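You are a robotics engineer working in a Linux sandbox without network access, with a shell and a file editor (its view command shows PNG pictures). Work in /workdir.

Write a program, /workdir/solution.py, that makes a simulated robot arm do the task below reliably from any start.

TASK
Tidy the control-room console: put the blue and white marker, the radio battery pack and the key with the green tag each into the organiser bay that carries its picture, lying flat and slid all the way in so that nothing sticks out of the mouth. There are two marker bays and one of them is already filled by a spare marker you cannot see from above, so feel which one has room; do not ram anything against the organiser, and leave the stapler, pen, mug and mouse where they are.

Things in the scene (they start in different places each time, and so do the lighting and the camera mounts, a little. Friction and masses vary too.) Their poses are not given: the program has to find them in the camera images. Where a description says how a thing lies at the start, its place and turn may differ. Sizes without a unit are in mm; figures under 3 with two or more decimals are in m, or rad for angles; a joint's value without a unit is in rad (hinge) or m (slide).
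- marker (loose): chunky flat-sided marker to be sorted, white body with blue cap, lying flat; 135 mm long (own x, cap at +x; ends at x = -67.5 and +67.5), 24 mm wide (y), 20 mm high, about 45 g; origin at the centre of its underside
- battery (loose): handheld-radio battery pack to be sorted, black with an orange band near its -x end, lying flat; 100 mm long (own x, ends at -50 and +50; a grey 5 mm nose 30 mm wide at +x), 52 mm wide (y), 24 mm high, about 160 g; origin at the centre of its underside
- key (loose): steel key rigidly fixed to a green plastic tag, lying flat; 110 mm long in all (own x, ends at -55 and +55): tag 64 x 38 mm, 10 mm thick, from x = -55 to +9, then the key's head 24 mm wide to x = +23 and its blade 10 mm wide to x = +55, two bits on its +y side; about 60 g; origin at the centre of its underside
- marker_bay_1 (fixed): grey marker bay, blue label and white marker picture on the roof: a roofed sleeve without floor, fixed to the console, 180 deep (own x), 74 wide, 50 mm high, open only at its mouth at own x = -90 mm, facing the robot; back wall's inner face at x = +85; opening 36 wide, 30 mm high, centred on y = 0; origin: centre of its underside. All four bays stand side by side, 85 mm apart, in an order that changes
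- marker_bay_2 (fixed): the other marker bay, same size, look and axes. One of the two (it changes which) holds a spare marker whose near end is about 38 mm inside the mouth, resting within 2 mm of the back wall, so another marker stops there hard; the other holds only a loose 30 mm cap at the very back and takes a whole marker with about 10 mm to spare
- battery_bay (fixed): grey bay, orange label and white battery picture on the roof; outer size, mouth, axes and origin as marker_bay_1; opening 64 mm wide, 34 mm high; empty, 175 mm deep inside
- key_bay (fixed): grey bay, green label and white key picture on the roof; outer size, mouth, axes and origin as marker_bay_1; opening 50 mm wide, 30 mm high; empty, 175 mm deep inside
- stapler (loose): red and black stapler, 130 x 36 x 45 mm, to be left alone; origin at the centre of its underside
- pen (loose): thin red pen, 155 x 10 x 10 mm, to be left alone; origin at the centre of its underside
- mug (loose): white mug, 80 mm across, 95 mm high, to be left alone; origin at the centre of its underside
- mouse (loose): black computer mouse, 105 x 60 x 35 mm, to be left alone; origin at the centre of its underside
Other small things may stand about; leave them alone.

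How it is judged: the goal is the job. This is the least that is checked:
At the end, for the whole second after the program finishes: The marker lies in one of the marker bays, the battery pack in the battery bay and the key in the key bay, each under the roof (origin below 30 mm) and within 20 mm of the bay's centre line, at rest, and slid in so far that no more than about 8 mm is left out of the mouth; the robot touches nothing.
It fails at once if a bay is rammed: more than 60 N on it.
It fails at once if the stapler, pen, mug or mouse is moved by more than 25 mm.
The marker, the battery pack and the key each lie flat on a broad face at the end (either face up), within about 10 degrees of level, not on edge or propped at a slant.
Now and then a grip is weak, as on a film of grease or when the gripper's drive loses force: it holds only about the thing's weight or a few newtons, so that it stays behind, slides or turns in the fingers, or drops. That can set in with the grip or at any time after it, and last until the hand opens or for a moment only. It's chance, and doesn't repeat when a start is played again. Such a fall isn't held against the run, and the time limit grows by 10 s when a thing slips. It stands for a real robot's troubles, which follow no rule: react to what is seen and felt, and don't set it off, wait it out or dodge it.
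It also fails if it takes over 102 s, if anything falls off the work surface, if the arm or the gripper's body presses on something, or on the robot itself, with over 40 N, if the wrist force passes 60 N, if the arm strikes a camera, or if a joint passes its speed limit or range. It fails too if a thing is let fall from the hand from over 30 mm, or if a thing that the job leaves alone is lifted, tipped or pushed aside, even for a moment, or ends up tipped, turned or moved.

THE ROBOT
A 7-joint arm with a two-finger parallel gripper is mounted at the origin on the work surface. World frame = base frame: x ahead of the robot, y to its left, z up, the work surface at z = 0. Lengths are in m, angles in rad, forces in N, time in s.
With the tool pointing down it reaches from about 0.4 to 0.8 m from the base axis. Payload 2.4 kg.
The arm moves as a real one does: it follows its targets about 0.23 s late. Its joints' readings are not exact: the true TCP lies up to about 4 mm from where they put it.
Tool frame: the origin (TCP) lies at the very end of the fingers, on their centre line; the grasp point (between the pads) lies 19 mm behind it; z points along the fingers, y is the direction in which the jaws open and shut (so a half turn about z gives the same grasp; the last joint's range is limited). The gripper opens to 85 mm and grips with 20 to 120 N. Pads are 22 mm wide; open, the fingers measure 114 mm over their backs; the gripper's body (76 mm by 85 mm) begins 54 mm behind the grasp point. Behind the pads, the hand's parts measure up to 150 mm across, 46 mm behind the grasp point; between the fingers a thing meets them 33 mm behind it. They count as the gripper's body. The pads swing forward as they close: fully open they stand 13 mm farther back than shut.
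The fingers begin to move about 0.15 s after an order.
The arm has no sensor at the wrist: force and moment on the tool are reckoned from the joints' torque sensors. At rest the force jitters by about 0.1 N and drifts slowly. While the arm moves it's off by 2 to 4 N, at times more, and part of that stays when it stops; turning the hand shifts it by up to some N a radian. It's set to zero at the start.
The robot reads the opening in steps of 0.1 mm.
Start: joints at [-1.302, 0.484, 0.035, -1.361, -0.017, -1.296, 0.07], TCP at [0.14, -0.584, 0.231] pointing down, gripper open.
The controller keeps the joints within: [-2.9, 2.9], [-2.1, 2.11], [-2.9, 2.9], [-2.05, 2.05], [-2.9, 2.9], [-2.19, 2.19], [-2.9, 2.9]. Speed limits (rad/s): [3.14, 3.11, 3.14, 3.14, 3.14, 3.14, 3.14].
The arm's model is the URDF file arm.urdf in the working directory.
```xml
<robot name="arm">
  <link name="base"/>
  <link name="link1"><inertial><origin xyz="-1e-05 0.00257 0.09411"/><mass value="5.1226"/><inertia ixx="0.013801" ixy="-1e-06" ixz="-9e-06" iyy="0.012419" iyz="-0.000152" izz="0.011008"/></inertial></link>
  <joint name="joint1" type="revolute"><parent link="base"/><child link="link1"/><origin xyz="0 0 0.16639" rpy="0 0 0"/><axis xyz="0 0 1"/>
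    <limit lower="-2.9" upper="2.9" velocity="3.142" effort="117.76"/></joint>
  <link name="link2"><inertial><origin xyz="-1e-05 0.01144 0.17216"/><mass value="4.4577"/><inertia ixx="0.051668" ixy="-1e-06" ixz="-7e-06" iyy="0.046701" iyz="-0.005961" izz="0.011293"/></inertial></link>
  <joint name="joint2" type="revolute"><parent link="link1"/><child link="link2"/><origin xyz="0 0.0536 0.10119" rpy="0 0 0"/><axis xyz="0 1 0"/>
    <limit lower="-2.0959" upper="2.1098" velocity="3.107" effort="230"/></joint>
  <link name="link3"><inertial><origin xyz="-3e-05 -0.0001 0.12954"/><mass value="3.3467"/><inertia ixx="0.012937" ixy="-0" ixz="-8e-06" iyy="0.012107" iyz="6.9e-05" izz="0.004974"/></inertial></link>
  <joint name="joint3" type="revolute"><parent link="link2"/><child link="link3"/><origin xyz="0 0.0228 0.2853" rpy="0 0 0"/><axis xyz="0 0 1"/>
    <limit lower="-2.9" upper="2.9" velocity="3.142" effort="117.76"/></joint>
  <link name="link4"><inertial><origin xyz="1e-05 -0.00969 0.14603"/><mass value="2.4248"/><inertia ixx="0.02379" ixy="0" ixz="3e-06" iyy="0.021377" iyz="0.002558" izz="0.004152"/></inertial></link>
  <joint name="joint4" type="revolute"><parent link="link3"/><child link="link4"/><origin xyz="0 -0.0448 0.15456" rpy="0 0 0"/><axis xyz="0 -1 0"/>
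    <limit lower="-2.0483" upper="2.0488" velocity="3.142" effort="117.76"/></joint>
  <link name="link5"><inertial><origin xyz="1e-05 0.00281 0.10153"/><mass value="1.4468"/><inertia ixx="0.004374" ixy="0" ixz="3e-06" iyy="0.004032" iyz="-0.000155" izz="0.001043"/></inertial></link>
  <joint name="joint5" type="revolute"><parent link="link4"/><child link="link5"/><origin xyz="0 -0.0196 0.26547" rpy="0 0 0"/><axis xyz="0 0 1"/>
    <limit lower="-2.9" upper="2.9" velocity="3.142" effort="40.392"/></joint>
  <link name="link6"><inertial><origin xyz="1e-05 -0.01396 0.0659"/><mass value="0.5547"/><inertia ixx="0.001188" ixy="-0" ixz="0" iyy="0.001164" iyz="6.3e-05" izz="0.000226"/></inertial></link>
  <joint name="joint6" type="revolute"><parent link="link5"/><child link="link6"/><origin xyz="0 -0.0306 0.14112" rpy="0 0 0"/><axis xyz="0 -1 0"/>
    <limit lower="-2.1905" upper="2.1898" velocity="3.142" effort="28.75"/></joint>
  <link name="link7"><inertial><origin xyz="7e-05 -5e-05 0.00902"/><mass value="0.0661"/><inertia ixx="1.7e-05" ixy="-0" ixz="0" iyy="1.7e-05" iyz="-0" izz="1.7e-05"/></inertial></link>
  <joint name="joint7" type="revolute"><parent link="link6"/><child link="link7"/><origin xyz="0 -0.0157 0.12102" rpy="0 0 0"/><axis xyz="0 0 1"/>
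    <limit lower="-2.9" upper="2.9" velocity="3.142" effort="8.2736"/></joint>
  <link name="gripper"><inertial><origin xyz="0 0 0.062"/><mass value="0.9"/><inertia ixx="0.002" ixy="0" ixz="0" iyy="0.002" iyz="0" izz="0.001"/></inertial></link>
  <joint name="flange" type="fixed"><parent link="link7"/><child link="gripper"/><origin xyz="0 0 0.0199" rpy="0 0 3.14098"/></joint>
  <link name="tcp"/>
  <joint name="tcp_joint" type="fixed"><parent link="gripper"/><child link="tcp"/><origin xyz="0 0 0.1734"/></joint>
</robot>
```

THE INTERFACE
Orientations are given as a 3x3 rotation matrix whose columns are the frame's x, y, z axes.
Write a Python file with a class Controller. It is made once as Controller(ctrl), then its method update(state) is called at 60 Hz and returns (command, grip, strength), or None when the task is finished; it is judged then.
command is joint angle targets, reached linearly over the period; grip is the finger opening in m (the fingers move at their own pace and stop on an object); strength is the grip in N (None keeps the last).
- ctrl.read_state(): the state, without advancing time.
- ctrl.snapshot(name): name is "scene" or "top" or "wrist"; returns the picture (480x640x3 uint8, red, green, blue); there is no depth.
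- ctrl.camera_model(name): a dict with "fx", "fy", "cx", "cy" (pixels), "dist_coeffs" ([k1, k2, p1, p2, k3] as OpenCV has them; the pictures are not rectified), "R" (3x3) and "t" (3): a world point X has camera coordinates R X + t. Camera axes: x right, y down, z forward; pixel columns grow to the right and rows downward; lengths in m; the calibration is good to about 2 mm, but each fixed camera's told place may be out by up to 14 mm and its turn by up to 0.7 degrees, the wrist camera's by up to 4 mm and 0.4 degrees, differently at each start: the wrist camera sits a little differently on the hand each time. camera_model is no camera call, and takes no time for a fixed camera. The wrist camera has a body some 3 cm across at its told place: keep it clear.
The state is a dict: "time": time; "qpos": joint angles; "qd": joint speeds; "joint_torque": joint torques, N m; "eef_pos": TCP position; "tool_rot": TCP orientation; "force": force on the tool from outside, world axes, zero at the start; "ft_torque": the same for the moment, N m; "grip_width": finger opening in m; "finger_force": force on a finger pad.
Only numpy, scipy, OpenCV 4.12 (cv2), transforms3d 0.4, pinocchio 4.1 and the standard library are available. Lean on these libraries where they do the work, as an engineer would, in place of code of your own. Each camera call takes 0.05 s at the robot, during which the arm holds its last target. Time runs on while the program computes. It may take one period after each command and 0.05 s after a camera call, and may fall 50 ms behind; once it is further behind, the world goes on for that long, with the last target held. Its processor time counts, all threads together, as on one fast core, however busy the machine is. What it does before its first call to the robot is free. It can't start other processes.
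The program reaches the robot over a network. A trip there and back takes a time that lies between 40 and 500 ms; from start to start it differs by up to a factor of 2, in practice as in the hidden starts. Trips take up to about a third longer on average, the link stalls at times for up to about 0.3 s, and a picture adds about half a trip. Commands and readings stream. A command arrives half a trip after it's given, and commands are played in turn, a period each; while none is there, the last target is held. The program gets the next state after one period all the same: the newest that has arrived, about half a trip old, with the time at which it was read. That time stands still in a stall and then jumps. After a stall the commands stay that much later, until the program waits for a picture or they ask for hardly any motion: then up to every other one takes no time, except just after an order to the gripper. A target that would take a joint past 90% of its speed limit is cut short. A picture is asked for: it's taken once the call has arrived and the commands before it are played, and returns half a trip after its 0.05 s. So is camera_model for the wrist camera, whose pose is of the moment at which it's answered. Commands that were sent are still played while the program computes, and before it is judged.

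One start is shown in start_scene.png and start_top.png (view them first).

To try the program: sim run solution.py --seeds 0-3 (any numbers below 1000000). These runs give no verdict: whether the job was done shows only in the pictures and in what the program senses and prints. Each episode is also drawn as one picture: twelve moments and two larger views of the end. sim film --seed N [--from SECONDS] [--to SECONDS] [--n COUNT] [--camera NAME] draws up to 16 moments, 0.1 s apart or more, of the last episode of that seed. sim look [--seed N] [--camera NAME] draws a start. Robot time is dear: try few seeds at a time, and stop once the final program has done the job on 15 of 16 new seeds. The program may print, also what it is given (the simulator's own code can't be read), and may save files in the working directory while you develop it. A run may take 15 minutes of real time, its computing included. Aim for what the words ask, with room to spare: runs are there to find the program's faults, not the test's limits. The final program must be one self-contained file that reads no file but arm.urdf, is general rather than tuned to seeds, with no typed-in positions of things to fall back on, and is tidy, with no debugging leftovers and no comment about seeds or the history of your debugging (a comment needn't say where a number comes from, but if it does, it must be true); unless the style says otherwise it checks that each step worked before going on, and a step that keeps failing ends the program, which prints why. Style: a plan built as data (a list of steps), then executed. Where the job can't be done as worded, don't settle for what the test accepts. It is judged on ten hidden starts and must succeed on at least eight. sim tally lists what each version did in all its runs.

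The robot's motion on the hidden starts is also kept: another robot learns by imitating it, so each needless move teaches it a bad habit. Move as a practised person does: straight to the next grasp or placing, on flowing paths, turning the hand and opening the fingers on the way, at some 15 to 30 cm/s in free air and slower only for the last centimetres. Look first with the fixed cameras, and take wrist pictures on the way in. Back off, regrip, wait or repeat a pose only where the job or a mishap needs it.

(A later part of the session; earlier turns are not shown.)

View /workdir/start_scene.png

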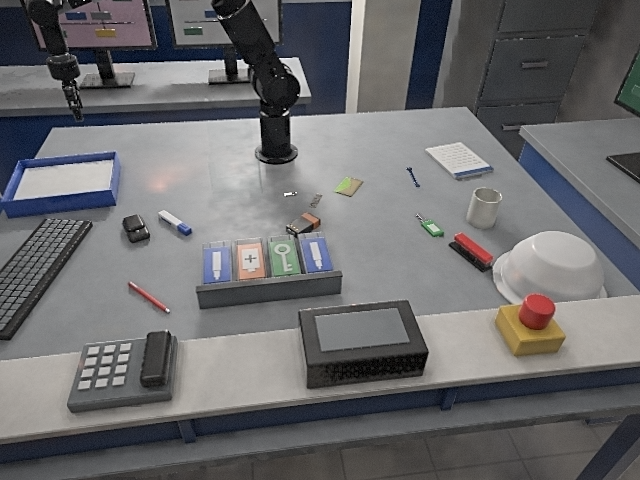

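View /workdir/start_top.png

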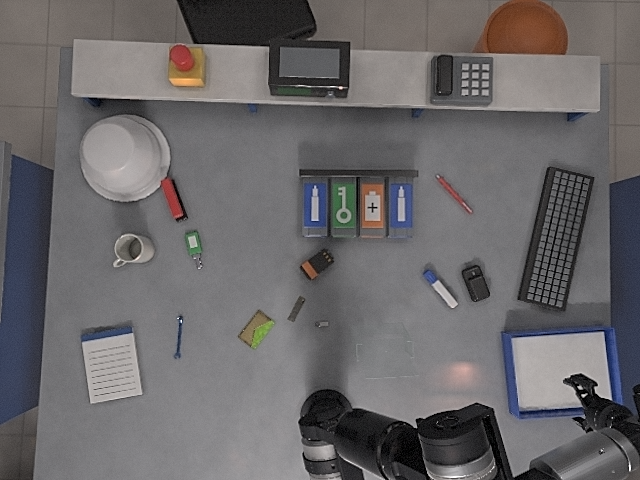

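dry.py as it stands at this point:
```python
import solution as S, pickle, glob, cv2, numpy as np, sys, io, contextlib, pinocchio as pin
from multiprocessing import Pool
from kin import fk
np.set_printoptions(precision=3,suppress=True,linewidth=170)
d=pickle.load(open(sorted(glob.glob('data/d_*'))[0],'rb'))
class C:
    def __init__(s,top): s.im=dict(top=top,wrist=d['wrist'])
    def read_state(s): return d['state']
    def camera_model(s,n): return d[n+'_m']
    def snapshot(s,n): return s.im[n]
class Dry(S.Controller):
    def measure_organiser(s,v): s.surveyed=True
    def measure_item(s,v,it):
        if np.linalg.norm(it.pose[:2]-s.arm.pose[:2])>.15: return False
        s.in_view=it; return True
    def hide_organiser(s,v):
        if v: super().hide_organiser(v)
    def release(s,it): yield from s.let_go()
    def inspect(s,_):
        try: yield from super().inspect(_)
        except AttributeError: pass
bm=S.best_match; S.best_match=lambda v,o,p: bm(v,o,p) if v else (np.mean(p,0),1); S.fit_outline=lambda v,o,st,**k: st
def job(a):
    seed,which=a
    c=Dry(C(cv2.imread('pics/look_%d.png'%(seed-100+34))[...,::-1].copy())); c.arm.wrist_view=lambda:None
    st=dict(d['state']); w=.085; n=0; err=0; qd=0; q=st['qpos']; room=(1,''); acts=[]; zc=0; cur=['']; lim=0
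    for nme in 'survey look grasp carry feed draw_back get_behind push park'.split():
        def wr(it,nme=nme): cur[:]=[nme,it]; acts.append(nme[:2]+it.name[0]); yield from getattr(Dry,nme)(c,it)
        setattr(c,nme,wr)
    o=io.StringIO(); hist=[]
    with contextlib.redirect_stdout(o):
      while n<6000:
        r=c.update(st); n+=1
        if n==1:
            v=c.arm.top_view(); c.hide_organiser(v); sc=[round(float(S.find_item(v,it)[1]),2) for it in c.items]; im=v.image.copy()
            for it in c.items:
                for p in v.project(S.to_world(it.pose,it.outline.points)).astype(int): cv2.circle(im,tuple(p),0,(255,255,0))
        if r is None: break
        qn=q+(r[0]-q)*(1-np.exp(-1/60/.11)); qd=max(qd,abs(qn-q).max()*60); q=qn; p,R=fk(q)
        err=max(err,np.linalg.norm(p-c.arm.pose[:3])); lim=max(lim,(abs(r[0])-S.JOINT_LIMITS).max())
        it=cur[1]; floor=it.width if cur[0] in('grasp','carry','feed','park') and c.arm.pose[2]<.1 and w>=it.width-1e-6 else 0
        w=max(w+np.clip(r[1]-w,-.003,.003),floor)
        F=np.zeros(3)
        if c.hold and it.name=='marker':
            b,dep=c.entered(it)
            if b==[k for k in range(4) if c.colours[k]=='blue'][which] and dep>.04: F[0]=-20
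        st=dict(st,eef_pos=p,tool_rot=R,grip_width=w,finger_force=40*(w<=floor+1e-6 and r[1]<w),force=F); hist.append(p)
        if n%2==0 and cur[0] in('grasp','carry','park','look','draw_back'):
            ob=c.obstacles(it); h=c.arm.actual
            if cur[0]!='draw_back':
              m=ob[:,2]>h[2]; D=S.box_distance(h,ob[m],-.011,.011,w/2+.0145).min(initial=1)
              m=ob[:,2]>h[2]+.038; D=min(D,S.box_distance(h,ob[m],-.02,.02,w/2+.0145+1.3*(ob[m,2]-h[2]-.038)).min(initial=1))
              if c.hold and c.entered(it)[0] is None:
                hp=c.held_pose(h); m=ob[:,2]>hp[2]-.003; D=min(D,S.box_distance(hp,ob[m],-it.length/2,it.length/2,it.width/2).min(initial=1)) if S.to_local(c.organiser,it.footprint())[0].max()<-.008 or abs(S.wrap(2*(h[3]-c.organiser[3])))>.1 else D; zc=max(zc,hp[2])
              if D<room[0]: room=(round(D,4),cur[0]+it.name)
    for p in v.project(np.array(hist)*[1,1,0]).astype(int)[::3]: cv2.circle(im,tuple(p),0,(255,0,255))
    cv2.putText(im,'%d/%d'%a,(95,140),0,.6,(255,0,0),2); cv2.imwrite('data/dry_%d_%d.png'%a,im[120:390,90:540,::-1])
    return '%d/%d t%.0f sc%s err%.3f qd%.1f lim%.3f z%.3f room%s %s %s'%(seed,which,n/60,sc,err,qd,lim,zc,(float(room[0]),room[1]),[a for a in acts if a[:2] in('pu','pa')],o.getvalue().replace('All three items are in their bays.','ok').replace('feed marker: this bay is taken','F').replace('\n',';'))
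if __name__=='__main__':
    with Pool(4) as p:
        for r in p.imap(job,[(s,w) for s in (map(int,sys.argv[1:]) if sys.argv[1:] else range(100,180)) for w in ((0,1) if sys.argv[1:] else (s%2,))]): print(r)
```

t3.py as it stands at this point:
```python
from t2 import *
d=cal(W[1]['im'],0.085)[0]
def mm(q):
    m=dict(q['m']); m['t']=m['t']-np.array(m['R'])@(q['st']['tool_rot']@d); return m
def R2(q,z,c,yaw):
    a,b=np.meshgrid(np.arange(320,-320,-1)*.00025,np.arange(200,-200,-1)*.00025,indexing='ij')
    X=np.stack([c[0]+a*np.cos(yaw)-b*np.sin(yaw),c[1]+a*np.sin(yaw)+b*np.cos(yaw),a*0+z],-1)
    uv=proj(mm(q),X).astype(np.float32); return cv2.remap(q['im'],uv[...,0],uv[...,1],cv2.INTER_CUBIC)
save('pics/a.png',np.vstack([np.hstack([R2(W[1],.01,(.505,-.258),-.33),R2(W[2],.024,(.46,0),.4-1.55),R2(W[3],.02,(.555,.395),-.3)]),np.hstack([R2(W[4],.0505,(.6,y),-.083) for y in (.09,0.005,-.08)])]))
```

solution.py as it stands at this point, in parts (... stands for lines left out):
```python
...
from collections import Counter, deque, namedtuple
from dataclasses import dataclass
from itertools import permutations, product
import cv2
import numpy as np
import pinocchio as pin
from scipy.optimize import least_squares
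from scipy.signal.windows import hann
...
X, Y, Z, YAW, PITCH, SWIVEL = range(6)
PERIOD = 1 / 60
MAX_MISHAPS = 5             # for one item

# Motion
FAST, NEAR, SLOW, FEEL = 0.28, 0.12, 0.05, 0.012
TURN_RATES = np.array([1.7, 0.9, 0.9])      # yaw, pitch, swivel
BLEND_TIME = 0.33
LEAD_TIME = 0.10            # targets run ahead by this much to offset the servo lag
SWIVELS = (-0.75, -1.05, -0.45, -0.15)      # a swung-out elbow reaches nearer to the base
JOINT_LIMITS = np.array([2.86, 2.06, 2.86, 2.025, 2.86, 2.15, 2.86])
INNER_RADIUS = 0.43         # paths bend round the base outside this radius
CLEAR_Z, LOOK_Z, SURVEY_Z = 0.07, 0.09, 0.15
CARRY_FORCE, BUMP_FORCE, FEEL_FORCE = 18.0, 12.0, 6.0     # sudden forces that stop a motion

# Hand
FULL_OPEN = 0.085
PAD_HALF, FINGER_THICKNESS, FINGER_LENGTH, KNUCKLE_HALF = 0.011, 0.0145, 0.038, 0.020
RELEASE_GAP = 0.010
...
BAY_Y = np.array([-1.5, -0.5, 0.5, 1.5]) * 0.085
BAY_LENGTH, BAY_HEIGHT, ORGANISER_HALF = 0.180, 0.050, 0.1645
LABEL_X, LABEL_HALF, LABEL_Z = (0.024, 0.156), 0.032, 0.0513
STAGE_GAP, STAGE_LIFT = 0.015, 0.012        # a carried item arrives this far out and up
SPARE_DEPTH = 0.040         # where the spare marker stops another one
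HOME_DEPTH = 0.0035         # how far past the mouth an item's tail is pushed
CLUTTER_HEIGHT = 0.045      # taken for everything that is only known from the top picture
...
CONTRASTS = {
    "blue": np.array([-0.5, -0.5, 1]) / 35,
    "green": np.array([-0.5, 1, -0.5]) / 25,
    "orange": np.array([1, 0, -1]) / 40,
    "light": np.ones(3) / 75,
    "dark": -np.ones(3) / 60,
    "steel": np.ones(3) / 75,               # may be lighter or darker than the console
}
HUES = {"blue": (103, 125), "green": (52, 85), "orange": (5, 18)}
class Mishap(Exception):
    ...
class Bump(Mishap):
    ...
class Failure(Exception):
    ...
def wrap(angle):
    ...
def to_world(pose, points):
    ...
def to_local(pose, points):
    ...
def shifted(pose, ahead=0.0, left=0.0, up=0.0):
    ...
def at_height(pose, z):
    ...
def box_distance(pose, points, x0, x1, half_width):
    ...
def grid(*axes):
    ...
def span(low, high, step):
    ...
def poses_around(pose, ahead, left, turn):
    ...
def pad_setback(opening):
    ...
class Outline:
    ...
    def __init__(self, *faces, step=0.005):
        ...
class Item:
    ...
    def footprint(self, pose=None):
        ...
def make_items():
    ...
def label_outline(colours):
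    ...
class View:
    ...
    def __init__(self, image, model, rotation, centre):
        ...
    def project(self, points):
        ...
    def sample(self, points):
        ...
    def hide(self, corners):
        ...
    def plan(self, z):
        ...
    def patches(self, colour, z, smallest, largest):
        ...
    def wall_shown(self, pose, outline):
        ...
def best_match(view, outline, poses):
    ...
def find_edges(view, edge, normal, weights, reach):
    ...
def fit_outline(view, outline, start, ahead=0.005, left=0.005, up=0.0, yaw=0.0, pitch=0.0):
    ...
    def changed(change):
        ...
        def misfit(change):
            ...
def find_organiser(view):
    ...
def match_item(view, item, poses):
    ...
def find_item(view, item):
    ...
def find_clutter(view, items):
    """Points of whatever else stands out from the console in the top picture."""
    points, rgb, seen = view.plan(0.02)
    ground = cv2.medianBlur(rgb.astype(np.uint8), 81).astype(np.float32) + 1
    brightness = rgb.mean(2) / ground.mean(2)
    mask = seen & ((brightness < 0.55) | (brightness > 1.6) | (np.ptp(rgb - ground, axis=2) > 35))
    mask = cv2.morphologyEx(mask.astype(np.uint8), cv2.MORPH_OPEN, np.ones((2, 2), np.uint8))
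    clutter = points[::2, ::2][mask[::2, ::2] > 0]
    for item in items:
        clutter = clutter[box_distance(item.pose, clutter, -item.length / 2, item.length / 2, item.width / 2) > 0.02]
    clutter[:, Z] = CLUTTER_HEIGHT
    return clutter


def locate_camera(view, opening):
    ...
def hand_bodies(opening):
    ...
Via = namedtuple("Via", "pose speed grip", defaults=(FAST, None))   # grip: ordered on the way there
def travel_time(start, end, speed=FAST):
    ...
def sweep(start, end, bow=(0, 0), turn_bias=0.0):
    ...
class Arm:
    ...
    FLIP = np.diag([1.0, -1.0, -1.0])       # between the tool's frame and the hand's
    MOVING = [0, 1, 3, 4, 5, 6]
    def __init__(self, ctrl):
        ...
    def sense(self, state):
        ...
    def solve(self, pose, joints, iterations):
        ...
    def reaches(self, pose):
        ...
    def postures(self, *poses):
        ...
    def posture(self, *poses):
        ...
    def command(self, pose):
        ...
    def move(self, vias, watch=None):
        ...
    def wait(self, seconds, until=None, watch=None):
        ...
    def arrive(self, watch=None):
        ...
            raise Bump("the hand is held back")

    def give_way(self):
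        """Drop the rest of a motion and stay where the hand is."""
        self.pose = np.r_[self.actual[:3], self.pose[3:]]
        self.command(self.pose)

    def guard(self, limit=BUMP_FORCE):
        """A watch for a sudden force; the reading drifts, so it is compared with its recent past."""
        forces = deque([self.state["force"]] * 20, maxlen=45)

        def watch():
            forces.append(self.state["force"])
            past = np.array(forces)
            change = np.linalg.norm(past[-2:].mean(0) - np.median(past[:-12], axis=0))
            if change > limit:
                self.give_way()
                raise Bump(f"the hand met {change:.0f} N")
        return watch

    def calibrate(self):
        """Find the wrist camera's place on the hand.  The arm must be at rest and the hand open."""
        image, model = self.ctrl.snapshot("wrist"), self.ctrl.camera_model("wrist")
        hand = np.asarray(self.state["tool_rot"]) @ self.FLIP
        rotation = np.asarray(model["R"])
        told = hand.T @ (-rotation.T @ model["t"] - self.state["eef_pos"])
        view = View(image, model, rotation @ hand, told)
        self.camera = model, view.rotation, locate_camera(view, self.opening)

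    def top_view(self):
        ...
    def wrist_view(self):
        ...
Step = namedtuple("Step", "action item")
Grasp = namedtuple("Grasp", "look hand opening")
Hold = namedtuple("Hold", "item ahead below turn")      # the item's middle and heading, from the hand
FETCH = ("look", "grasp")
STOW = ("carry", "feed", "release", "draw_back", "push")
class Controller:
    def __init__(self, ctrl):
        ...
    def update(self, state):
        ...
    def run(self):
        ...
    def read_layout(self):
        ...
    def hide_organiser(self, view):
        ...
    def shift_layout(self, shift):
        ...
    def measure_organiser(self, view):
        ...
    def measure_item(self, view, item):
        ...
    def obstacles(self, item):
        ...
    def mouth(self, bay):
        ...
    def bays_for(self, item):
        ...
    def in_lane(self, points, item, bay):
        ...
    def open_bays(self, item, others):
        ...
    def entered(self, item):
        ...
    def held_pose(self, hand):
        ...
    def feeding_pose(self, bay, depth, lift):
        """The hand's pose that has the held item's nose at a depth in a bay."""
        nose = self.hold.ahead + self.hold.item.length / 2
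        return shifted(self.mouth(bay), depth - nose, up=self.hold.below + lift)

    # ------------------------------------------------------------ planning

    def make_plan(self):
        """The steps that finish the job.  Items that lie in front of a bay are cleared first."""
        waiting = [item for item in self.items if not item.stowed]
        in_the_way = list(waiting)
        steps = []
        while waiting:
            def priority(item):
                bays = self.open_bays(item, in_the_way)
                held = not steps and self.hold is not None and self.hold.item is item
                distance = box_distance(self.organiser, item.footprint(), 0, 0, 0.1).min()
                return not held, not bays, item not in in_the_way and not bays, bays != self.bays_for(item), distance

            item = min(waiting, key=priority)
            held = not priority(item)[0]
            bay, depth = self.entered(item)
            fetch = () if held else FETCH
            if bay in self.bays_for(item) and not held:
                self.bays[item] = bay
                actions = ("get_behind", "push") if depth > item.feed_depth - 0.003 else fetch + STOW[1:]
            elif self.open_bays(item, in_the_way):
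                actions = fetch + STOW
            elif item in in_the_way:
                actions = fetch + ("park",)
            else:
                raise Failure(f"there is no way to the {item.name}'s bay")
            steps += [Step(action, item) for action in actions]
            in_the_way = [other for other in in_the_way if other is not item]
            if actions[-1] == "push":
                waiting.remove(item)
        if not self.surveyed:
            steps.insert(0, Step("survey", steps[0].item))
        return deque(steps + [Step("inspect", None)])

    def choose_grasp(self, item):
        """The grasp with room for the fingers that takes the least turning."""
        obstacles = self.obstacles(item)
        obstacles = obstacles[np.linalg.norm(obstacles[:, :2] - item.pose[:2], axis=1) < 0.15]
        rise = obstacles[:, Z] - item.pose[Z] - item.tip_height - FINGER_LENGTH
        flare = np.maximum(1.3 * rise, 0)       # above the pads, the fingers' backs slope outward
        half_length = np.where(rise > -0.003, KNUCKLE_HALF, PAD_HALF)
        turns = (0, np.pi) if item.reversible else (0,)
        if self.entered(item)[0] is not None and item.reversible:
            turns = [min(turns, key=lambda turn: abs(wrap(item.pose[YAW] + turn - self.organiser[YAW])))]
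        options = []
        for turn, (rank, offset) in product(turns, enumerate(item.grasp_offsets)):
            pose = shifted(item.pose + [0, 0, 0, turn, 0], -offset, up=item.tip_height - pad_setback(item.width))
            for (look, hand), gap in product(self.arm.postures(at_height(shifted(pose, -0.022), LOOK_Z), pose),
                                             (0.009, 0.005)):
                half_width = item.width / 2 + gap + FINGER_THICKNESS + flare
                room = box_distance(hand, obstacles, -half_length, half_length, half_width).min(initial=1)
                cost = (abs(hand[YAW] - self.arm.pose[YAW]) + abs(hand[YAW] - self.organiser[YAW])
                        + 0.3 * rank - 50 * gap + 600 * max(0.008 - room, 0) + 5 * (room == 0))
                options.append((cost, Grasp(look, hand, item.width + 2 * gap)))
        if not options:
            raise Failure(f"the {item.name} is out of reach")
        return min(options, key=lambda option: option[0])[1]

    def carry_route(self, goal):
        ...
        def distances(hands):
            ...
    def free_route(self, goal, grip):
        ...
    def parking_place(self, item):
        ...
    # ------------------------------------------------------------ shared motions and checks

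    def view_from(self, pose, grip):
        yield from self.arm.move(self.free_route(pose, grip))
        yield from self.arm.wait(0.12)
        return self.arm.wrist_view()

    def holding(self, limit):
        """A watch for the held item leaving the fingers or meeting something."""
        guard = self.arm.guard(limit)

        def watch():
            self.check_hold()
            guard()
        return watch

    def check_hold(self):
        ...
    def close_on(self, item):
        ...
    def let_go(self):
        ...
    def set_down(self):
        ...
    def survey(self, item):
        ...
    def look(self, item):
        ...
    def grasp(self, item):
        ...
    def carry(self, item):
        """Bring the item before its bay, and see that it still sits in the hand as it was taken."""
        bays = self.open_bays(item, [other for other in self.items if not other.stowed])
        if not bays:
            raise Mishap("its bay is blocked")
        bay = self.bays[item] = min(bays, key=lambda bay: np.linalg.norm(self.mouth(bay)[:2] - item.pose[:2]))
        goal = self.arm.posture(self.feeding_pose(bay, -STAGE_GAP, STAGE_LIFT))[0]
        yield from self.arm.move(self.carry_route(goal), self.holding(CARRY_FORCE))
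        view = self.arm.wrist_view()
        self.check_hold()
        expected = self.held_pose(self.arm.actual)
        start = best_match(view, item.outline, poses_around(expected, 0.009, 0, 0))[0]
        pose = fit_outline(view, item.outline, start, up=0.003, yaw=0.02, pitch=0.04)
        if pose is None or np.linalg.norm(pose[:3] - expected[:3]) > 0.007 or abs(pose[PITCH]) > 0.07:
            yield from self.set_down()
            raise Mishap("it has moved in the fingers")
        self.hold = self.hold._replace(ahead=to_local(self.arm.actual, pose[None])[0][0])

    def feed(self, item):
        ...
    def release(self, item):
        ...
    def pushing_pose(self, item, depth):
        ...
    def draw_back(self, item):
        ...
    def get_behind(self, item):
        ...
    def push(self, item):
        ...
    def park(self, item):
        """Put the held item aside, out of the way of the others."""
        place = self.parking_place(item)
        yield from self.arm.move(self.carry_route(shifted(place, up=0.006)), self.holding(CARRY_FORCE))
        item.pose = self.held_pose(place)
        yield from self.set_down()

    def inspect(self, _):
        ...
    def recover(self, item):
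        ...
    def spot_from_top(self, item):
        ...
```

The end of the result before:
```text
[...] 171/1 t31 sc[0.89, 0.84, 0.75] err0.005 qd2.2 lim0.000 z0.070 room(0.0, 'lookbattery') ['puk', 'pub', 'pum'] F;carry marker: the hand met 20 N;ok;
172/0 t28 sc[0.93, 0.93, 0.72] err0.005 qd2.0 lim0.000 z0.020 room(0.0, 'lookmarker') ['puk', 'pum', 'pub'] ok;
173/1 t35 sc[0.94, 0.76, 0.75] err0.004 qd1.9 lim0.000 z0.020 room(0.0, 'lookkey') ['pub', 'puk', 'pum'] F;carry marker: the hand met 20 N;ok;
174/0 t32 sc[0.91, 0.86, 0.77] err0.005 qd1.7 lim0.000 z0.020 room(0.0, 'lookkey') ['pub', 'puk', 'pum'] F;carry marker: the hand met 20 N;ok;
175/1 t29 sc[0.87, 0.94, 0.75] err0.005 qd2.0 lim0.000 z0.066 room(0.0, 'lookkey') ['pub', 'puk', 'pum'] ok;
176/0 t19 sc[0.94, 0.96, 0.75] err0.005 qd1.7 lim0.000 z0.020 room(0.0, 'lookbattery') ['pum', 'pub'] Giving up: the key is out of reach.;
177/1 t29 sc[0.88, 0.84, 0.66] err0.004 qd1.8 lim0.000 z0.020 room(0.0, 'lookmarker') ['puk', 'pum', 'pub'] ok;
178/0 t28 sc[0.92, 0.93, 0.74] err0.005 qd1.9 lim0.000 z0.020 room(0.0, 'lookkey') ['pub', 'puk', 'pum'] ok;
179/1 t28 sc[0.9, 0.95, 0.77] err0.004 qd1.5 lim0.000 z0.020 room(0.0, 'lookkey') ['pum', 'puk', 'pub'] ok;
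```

```bash
cd /workdir; python3 - <<'E'
s=open('solution.py').read()
def rep(a,b):
    global s
    assert a in s,a
    s=s.replace(a,b)
i=s.index('    def guard(self'); j=s.index('    def calibrate')
s=s[:i]+'''    def guard(self, limit=BUMP_FORCE, after=0.0):
        """A watch for a sudden force, armed after a time.

        The reading drifts as the arm moves, so it is compared with its recent past.
        """
        forces, armed = deque([self.state["force"]] * 20, maxlen=45), self.state["time"] + after

        def watch():
            forces.extend([self.state["force"]] * (1 if self.state["time"] >= armed else forces.maxlen))
            past = np.array(forces)
            change = np.linalg.norm(past[-2:].mean(0) - np.median(past[:-12], axis=0))
            if change > limit:
                self.give_way()
                raise Bump(f"the hand met {change:.0f} N")
        return watch

'''+s[j:]
rep('''    def holding(self, limit):
        """A watch for the held item leaving the fingers or meeting something."""
        guard = self.arm.guard(limit)
''','''    def holding(self, limit, after=0.0):
        """A watch for the held item leaving the fingers or meeting something."""
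        guard = self.arm.guard(limit, after)
''')
rep("self.holding(CARRY_FORCE)","self.holding(CARRY_FORCE, UNLOAD_TIME)")
rep("\n\n# Hand\n","\nUNLOAD_TIME = 0.65          # until a force felt at the start of a carry is gone\n\n# Hand\n")
rep("SWIVELS = (-0.75, -1.05, -0.45, -0.15)      # a swung-out elbow reaches nearer to the base","# Best first.  A swung-out elbow reaches nearer to the base, and shifts the last joint's range.\nSWIVELS = (-0.75, -0.9, -0.6, -1.05, -0.45, -1.2, -0.3, -1.35, -0.15, -1.5, 0.0)")
open('solution.py','w').write(s)
s=open('dry.py').read()
rep("if n%2==0 and cur[0] in('grasp','carry','park','look','draw_back'):","if n%2==0 and cur[0] in('grasp','carry','park'):")
rep("st=dict(st,eef_pos","st=dict(st,time=n/60,eef_pos")
rep("[a for a in acts if a[:2] in('pu','pa')]","[a for a in acts if a[:2] in('pa',)]")
open('dry.py','w').write(s)
E
OMP_NUM_THREADS=1 python3 dry.py > dry.txt; grep -v 'ok;$' dry.txt; grep -c 'ok;$' dry.txt; grep "'pa" dry.txt; grep -v lim0.000 dry.txt; echo; sort -t'(' -k2 -n dry.txt | head -14
python3 -c "
import cv2,numpy as np
I=[cv2.imread('data/dry_%d_%d.png'%(s,s%2)) for s in (128,176,169,152,157,161,106,130,131,135,150,151,160,171,175)]
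cv2.imwrite('pics/a.png',np.vstack([np.hstack(I[i:i+3]) for i in range(0,15,3)]))"
```

View /workdir/pics/a.png

```text
80
152/0 t37 sc[0.93, 0.96, 0.73] err0.005 qd2.1 lim0.000 z0.020 room(0.0102, 'carrymarker') ['pak'] F;ok;
157/1 t33 sc[0.94, 0.93, 0.73] err0.004 qd1.4 lim0.000 z0.020 room(0.0147, 'carrykey') ['pak'] ok;
169/1 t41 sc[0.9, 0.86, 0.73] err0.004 qd1.8 lim0.000 z0.020 room(0.0087, 'parkmarker') ['pam', 'pak'] F;ok;
126/0 t31 sc[0.9, 0.93, 0.77] err0.005 qd2.0 lim0.002 z0.020 room(0.0087, 'carrymarker') [] F;ok;
128/0 t33 sc[0.9, 0.94, 0.73] err0.005 qd1.9 lim0.010 z0.020 room(0.0102, 'carrymarker') [] F;ok;
131/1 t29 sc[0.83, 0.95, 0.72] err0.005 qd2.1 lim0.010 z0.070 room(0.0142, 'carrykey') [] ok;
138/0 t31 sc[0.85, 0.88, 0.68] err0.005 qd1.9 lim0.004 z0.020 room(0.0135, 'carrykey') [] ok;
150/0 t31 sc[0.85, 0.81, 0.76] err0.005 qd1.8 lim0.003 z0.070 room(0.0143, 'carrykey') [] ok;
161/1 t34 sc[0.88, 0.93, 0.75] err0.005 qd2.0 lim0.010 z0.040 room(0.0088, 'carrymarker') [] F;ok;
173/1 t34 sc[0.94, 0.76, 0.75] err0.004 qd1.9 lim0.010 z0.020 room(0.0067, 'graspbattery') [] F;ok;

160/0 t29 sc[0.87, 0.87, 0.77] err0.005 qd2.2 lim0.000 z0.069 room(0.003, 'graspbattery') [] ok;
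133/1 t28 sc[0.93, 0.94, 0.67] err0.004 qd1.9 lim0.000 z0.020 room(0.0043, 'graspbattery') [] ok;
151/1 t32 sc[0.79, 0.92, 0.71] err0.004 qd1.8 lim0.000 z0.070 room(0.005, 'graspbattery') [] F;ok;
173/1 t34 sc[0.94, 0.76, 0.75] err0.004 qd1.9 lim0.010 z0.020 room(0.0067, 'graspbattery') [] F;ok;
105/1 t31 sc[0.95, 0.92, 0.69] err0.005 qd1.8 lim0.000 z0.020 room(0.0074, 'graspbattery') [] F;ok;
101/1 t34 sc[0.94, 0.9, 0.73] err0.004 qd2.4 lim0.000 z0.020 room(0.0087, 'carrymarker') [] F;ok;
103/1 t32 sc[0.88, 0.94, 0.79] err0.005 qd1.6 lim0.000 z0.020 room(0.0087, 'carrymarker') [] F;ok;
106/0 t36 sc[0.81, 0.84, 0.78] err0.005 qd2.3 lim0.000 z0.068 room(0.0087, 'carrymarker') [] F;ok;
126/0 t31 sc[0.9, 0.93, 0.77] err0.005 qd2.0 lim0.002 z0.020 room(0.0087, 'carrymarker') [] F;ok;
130/0 t34 sc[0.89, 0.93, 0.79] err0.004 qd1.6 lim0.000 z0.070 room(0.0087, 'carrymarker') [] F;ok;
159/1 t30 sc[0.86, 0.87, 0.76] err0.005 qd1.7 lim0.000 z0.020 room(0.0087, 'carrymarker') [] F;ok;
162/0 t33 sc[0.93, 0.93, 0.72] err0.004 qd1.7 lim0.000 z0.020 room(0.0087, 'carrymarker') [] F;ok;
167/1 t30 sc[0.86, 0.93, 0.73] err0.005 qd1.9 lim0.000 z0.020 room(0.0087, 'carrymarker') [] F;ok;
169/1 t41 sc[0.9, 0.86, 0.73] err0.004 qd1.8 lim0.000 z0.020 room(0.0087, 'parkmarker') ['pam', 'pak'] F;ok;
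```

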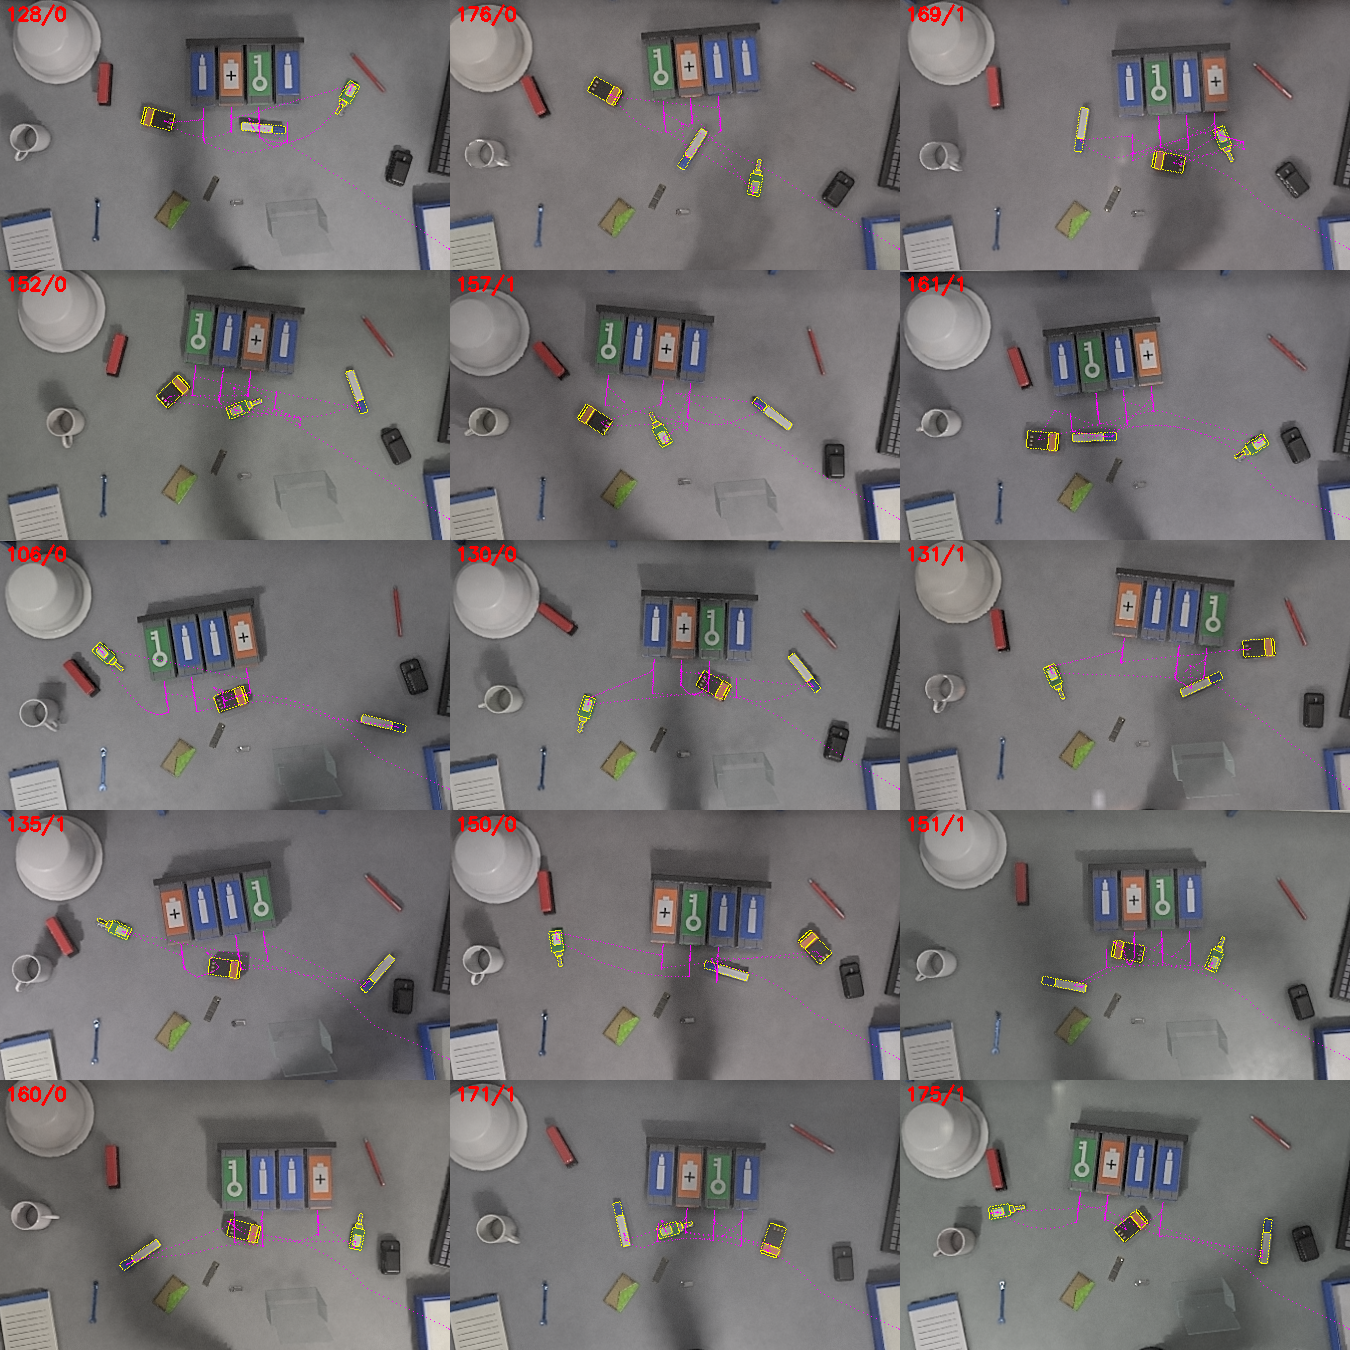

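```bash
cd /workdir; python3 - <<'E'
s=open('solution.py').read()
i=s.index('    def make_plan'); j=s.index('    def choose_grasp')
s=s[:i]+'''    def next_job(self, waiting, in_the_way, held):
        """Which item to handle next, and the actions for it."""
        jobs = []
        for item in waiting:
            bay, depth = self.entered(item)
            bays = self.open_bays(item, in_the_way)
            blocks = item in in_the_way and any(self.in_lane(item.footprint(), other, lane) for other in waiting
                                                if other is not item for lane in self.bays_for(other))
            if item is held:
                rank, actions = 0, STOW if bays else ("park",)
            elif bay in self.bays_for(item):
                self.bays[item] = bay
                rank, actions = 1, ("get_behind", "push") if depth > item.feed_depth - 0.003 else FETCH + STOW[1:]
            elif bays == self.bays_for(item):
                rank, actions = 2, FETCH + STOW
            elif blocks:
                rank, actions = (3, FETCH + STOW) if bays else (4, FETCH + ("park",))
            else:
                continue
            distance = box_distance(self.organiser, item.footprint(), 0, 0, 0.1).min()
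            jobs.append(((rank, distance), item, actions))
        return min(jobs, key=lambda job: job[0])[1:]

    def make_plan(self):
        """The steps that finish the job.  Items that block each other's bays are put aside first."""
        waiting = [item for item in self.items if not item.stowed]
        in_the_way, held, steps = set(waiting), self.hold and self.hold.item, []
        while waiting:
            item, actions = self.next_job(waiting, in_the_way, held)
            steps += [Step(action, item) for action in actions]
            in_the_way.discard(item)
            held = None
            if actions[-1] == "push":
                waiting.remove(item)
        if not self.surveyed:
            steps.insert(0, Step("survey", steps[0].item))
        return deque(steps + [Step("inspect", None)])

'''+s[j:]
s=s.replace("brightness > 1.6","brightness > 1.4")
open('solution.py','w').write(s)
E
OMP_NUM_THREADS=1 python3 dry.py > dry.txt; grep -c 'ok;$' dry.txt; grep "'pa" dry.txt; grep -c z0.0[3-9] dry.txt
python3 mkdev.py; for s in 160 176 128 152; do sim run dev.py --seeds $s; done
```

```text
80
152/0 t37 sc[0.93, 0.96, 0.73] err0.005 qd2.1 lim0.000 z0.020 room(0.0102, 'carrymarker') ['pak'] F;ok;
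157/1 t34 sc[0.94, 0.93, 0.73] err0.004 qd1.7 lim0.000 z0.020 room(0.0146, 'carrykey') ['pak'] ok;
169/1 t35 sc[0.9, 0.86, 0.73] err0.004 qd1.8 lim0.000 z0.020 room(0.0087, 'carrymarker') ['pak'] F;ok;
12
seed 160: ran (36.88 s, 0.38 s of it while the program computed)
  peaks (forces smoothed over 0.04 s; joint_speed as a share of its limit): {'wrist_N': 10.95, 'joint_speed': 0.69}
  printed:
      org [ 0.5214 -0.091   0.0011  0.0513  0.    ] ('orange', 'blue', 'blue', 'green') cam [0.0808 0.0026 0.1395]
      depth battery 0 41.0 org [ 0.5187 -0.0916  0.0003  0.0545]
      depth key 3 56.0 org [ 0.5204 -0.0908  0.0008  0.0529]
      depth marker 2 49.7 org [ 0.52   -0.0911  0.0007  0.0527]
    All three items are in their bays.
    0.0 survey battery | 4.0 look battery | 4.0 grasp battery | 5.8 carry battery | 7.5 feed battery | 8.8 release battery | 9.5 draw_back battery | 10.4 push battery | 11.8 look key | 13.5 grasp key | 15.0 carry key | 17.5 feed key | 19.1 release key | 19.5 draw_back key | 20.4 push key | 21.7 look marker | 24.1 grasp marker | 25.7 carry marker | 28.4 feed marker | 30.8 release marker | 31.4 draw_back marker | 32.2 push marker | 33.8 inspect 
    data/run_15198615.pkl
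seed 160 drawn, picture: /workdir/pics/film_8_160.png
1 run
seed 176: ran (35.23 s, 0.42 s of it while the program computed)
  peaks (forces smoothed over 0.04 s; joint_speed as a share of its limit): {'wrist_N': 8.71, 'joint_speed': 0.51}
  printed:
      org [ 0.6261 -0.0344  0.0003  0.1156  0.    ] ('blue', 'blue', 'orange', 'green') cam [0.0824 0.0037 0.1452]
      depth marker 1 48.5 org [ 0.6256 -0.0337  0.0001  0.1155]
      depth battery 2 38.6 org [ 0.6252 -0.0334 -0.0001  0.1129]
      depth key 3 57.8 org [ 0.6253 -0.0331  0.0005  0.1148]
    All three items are in their bays.
    0.0 survey marker | 4.1 look marker | 4.1 grasp marker | 6.0 carry marker | 7.2 feed marker | 9.6 release marker | 10.2 draw_back marker | 11.0 push marker | 12.6 look battery | 14.9 grasp battery | 16.4 carry battery | 18.2 feed battery | 19.5 release battery | 20.0 draw_back battery | 20.9 push battery | 22.2 look key | 24.5 grasp key | 26.0 carry key | 28.0 feed key | 29.5 release key | 30.0 draw_back key | 30.8 push key | 32.1 inspect 
    data/run_15238634.pkl
seed 176 drawn, picture: /workdir/pics/film_9_176.png
1 run
seed 128: ran (41.84 s, 0.52 s of it while the program computed)
  peaks (forces smoothed over 0.04 s; joint_speed as a share of its limit): {'wrist_N': 12.08, 'joint_speed': 0.6}
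  printed:
      org [ 0.5749 -0.0018  0.      0.0097  0.    ] ('blue', 'green', 'orange', 'blue') cam [0.0783 0.0031 0.1424]
    feed marker: this bay is taken
      depth marker 3 52.5 org [ 0.5726 -0.0016  0.0012  0.0119]
      depth battery 2 38.5 org [ 0.5728 -0.0019  0.0005  0.0106]
      depth key 1 57.4 org [ 0.5734 -0.002   0.0007  0.0096]
    All three items are in their bays.
    0.0 survey marker | 4.1 look marker | 4.1 grasp marker | 5.9 carry marker | 7.7 feed marker | 9.5 recover marker | 9.5 carry marker | 11.6 feed marker | 14.3 release marker | 14.9 draw_back marker | 15.8 push marker | 17.4 look battery | 19.3 grasp battery | 20.8 carry battery | 22.4 feed battery | 23.7 release battery | 24.3 draw_back battery | 25.2 push battery | 26.6 look key | 29.9 grasp key | 31.4 carry key | 34.3 feed key | 35.9 release key | 36.6 draw_back key | 37.4 push key | 38.7 inspect 
    data/run_15284975.pkl
seed 128 drawn, picture: /workdir/pics/film_10_128.png
1 run
seed 152: ran (42.47 s, 0.49 s of it while the program computed)
  peaks (forces smoothed over 0.04 s; joint_speed as a share of its limit): {'wrist_N': 11.12, 'joint_speed': 0.65}
  printed:
      org [ 0.6024  0.0358  0.0009 -0.1381  0.    ] ('blue', 'orange', 'blue', 'green') cam [0.0795 0.0024 0.1397]
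      depth battery 1 39.8 org [ 0.6012  0.0365  0.0005 -0.1392]
      depth key 3 59.3 org [ 0.6001  0.0372  0.0009 -0.139 ]
      depth marker 0 46.8 org [ 0.6018  0.0359  0.0011 -0.1383]
    All three items are in their bays.
    0.0 survey key | 4.2 look key | 4.2 grasp key | 6.0 park key | 8.3 look battery | 10.8 grasp battery | 12.2 carry battery | 13.8 feed battery | 15.1 release battery | 15.6 draw_back battery | 16.5 push battery | 17.9 look key | 19.7 grasp key | 21.2 carry key | 23.1 feed key | 24.7 release key | 25.2 draw_back key | 26.0 push key | 27.3 look marker | 30.5 grasp marker | 31.9 carry marker | 33.6 feed marker | 36.1 release marker | 36.6 draw_back marker | 37.6 push marker | 39.3 inspect 
    data/run_15332826.pkl
seed 152 drawn, picture: /workdir/pics/film_11_152.png
1 run
```

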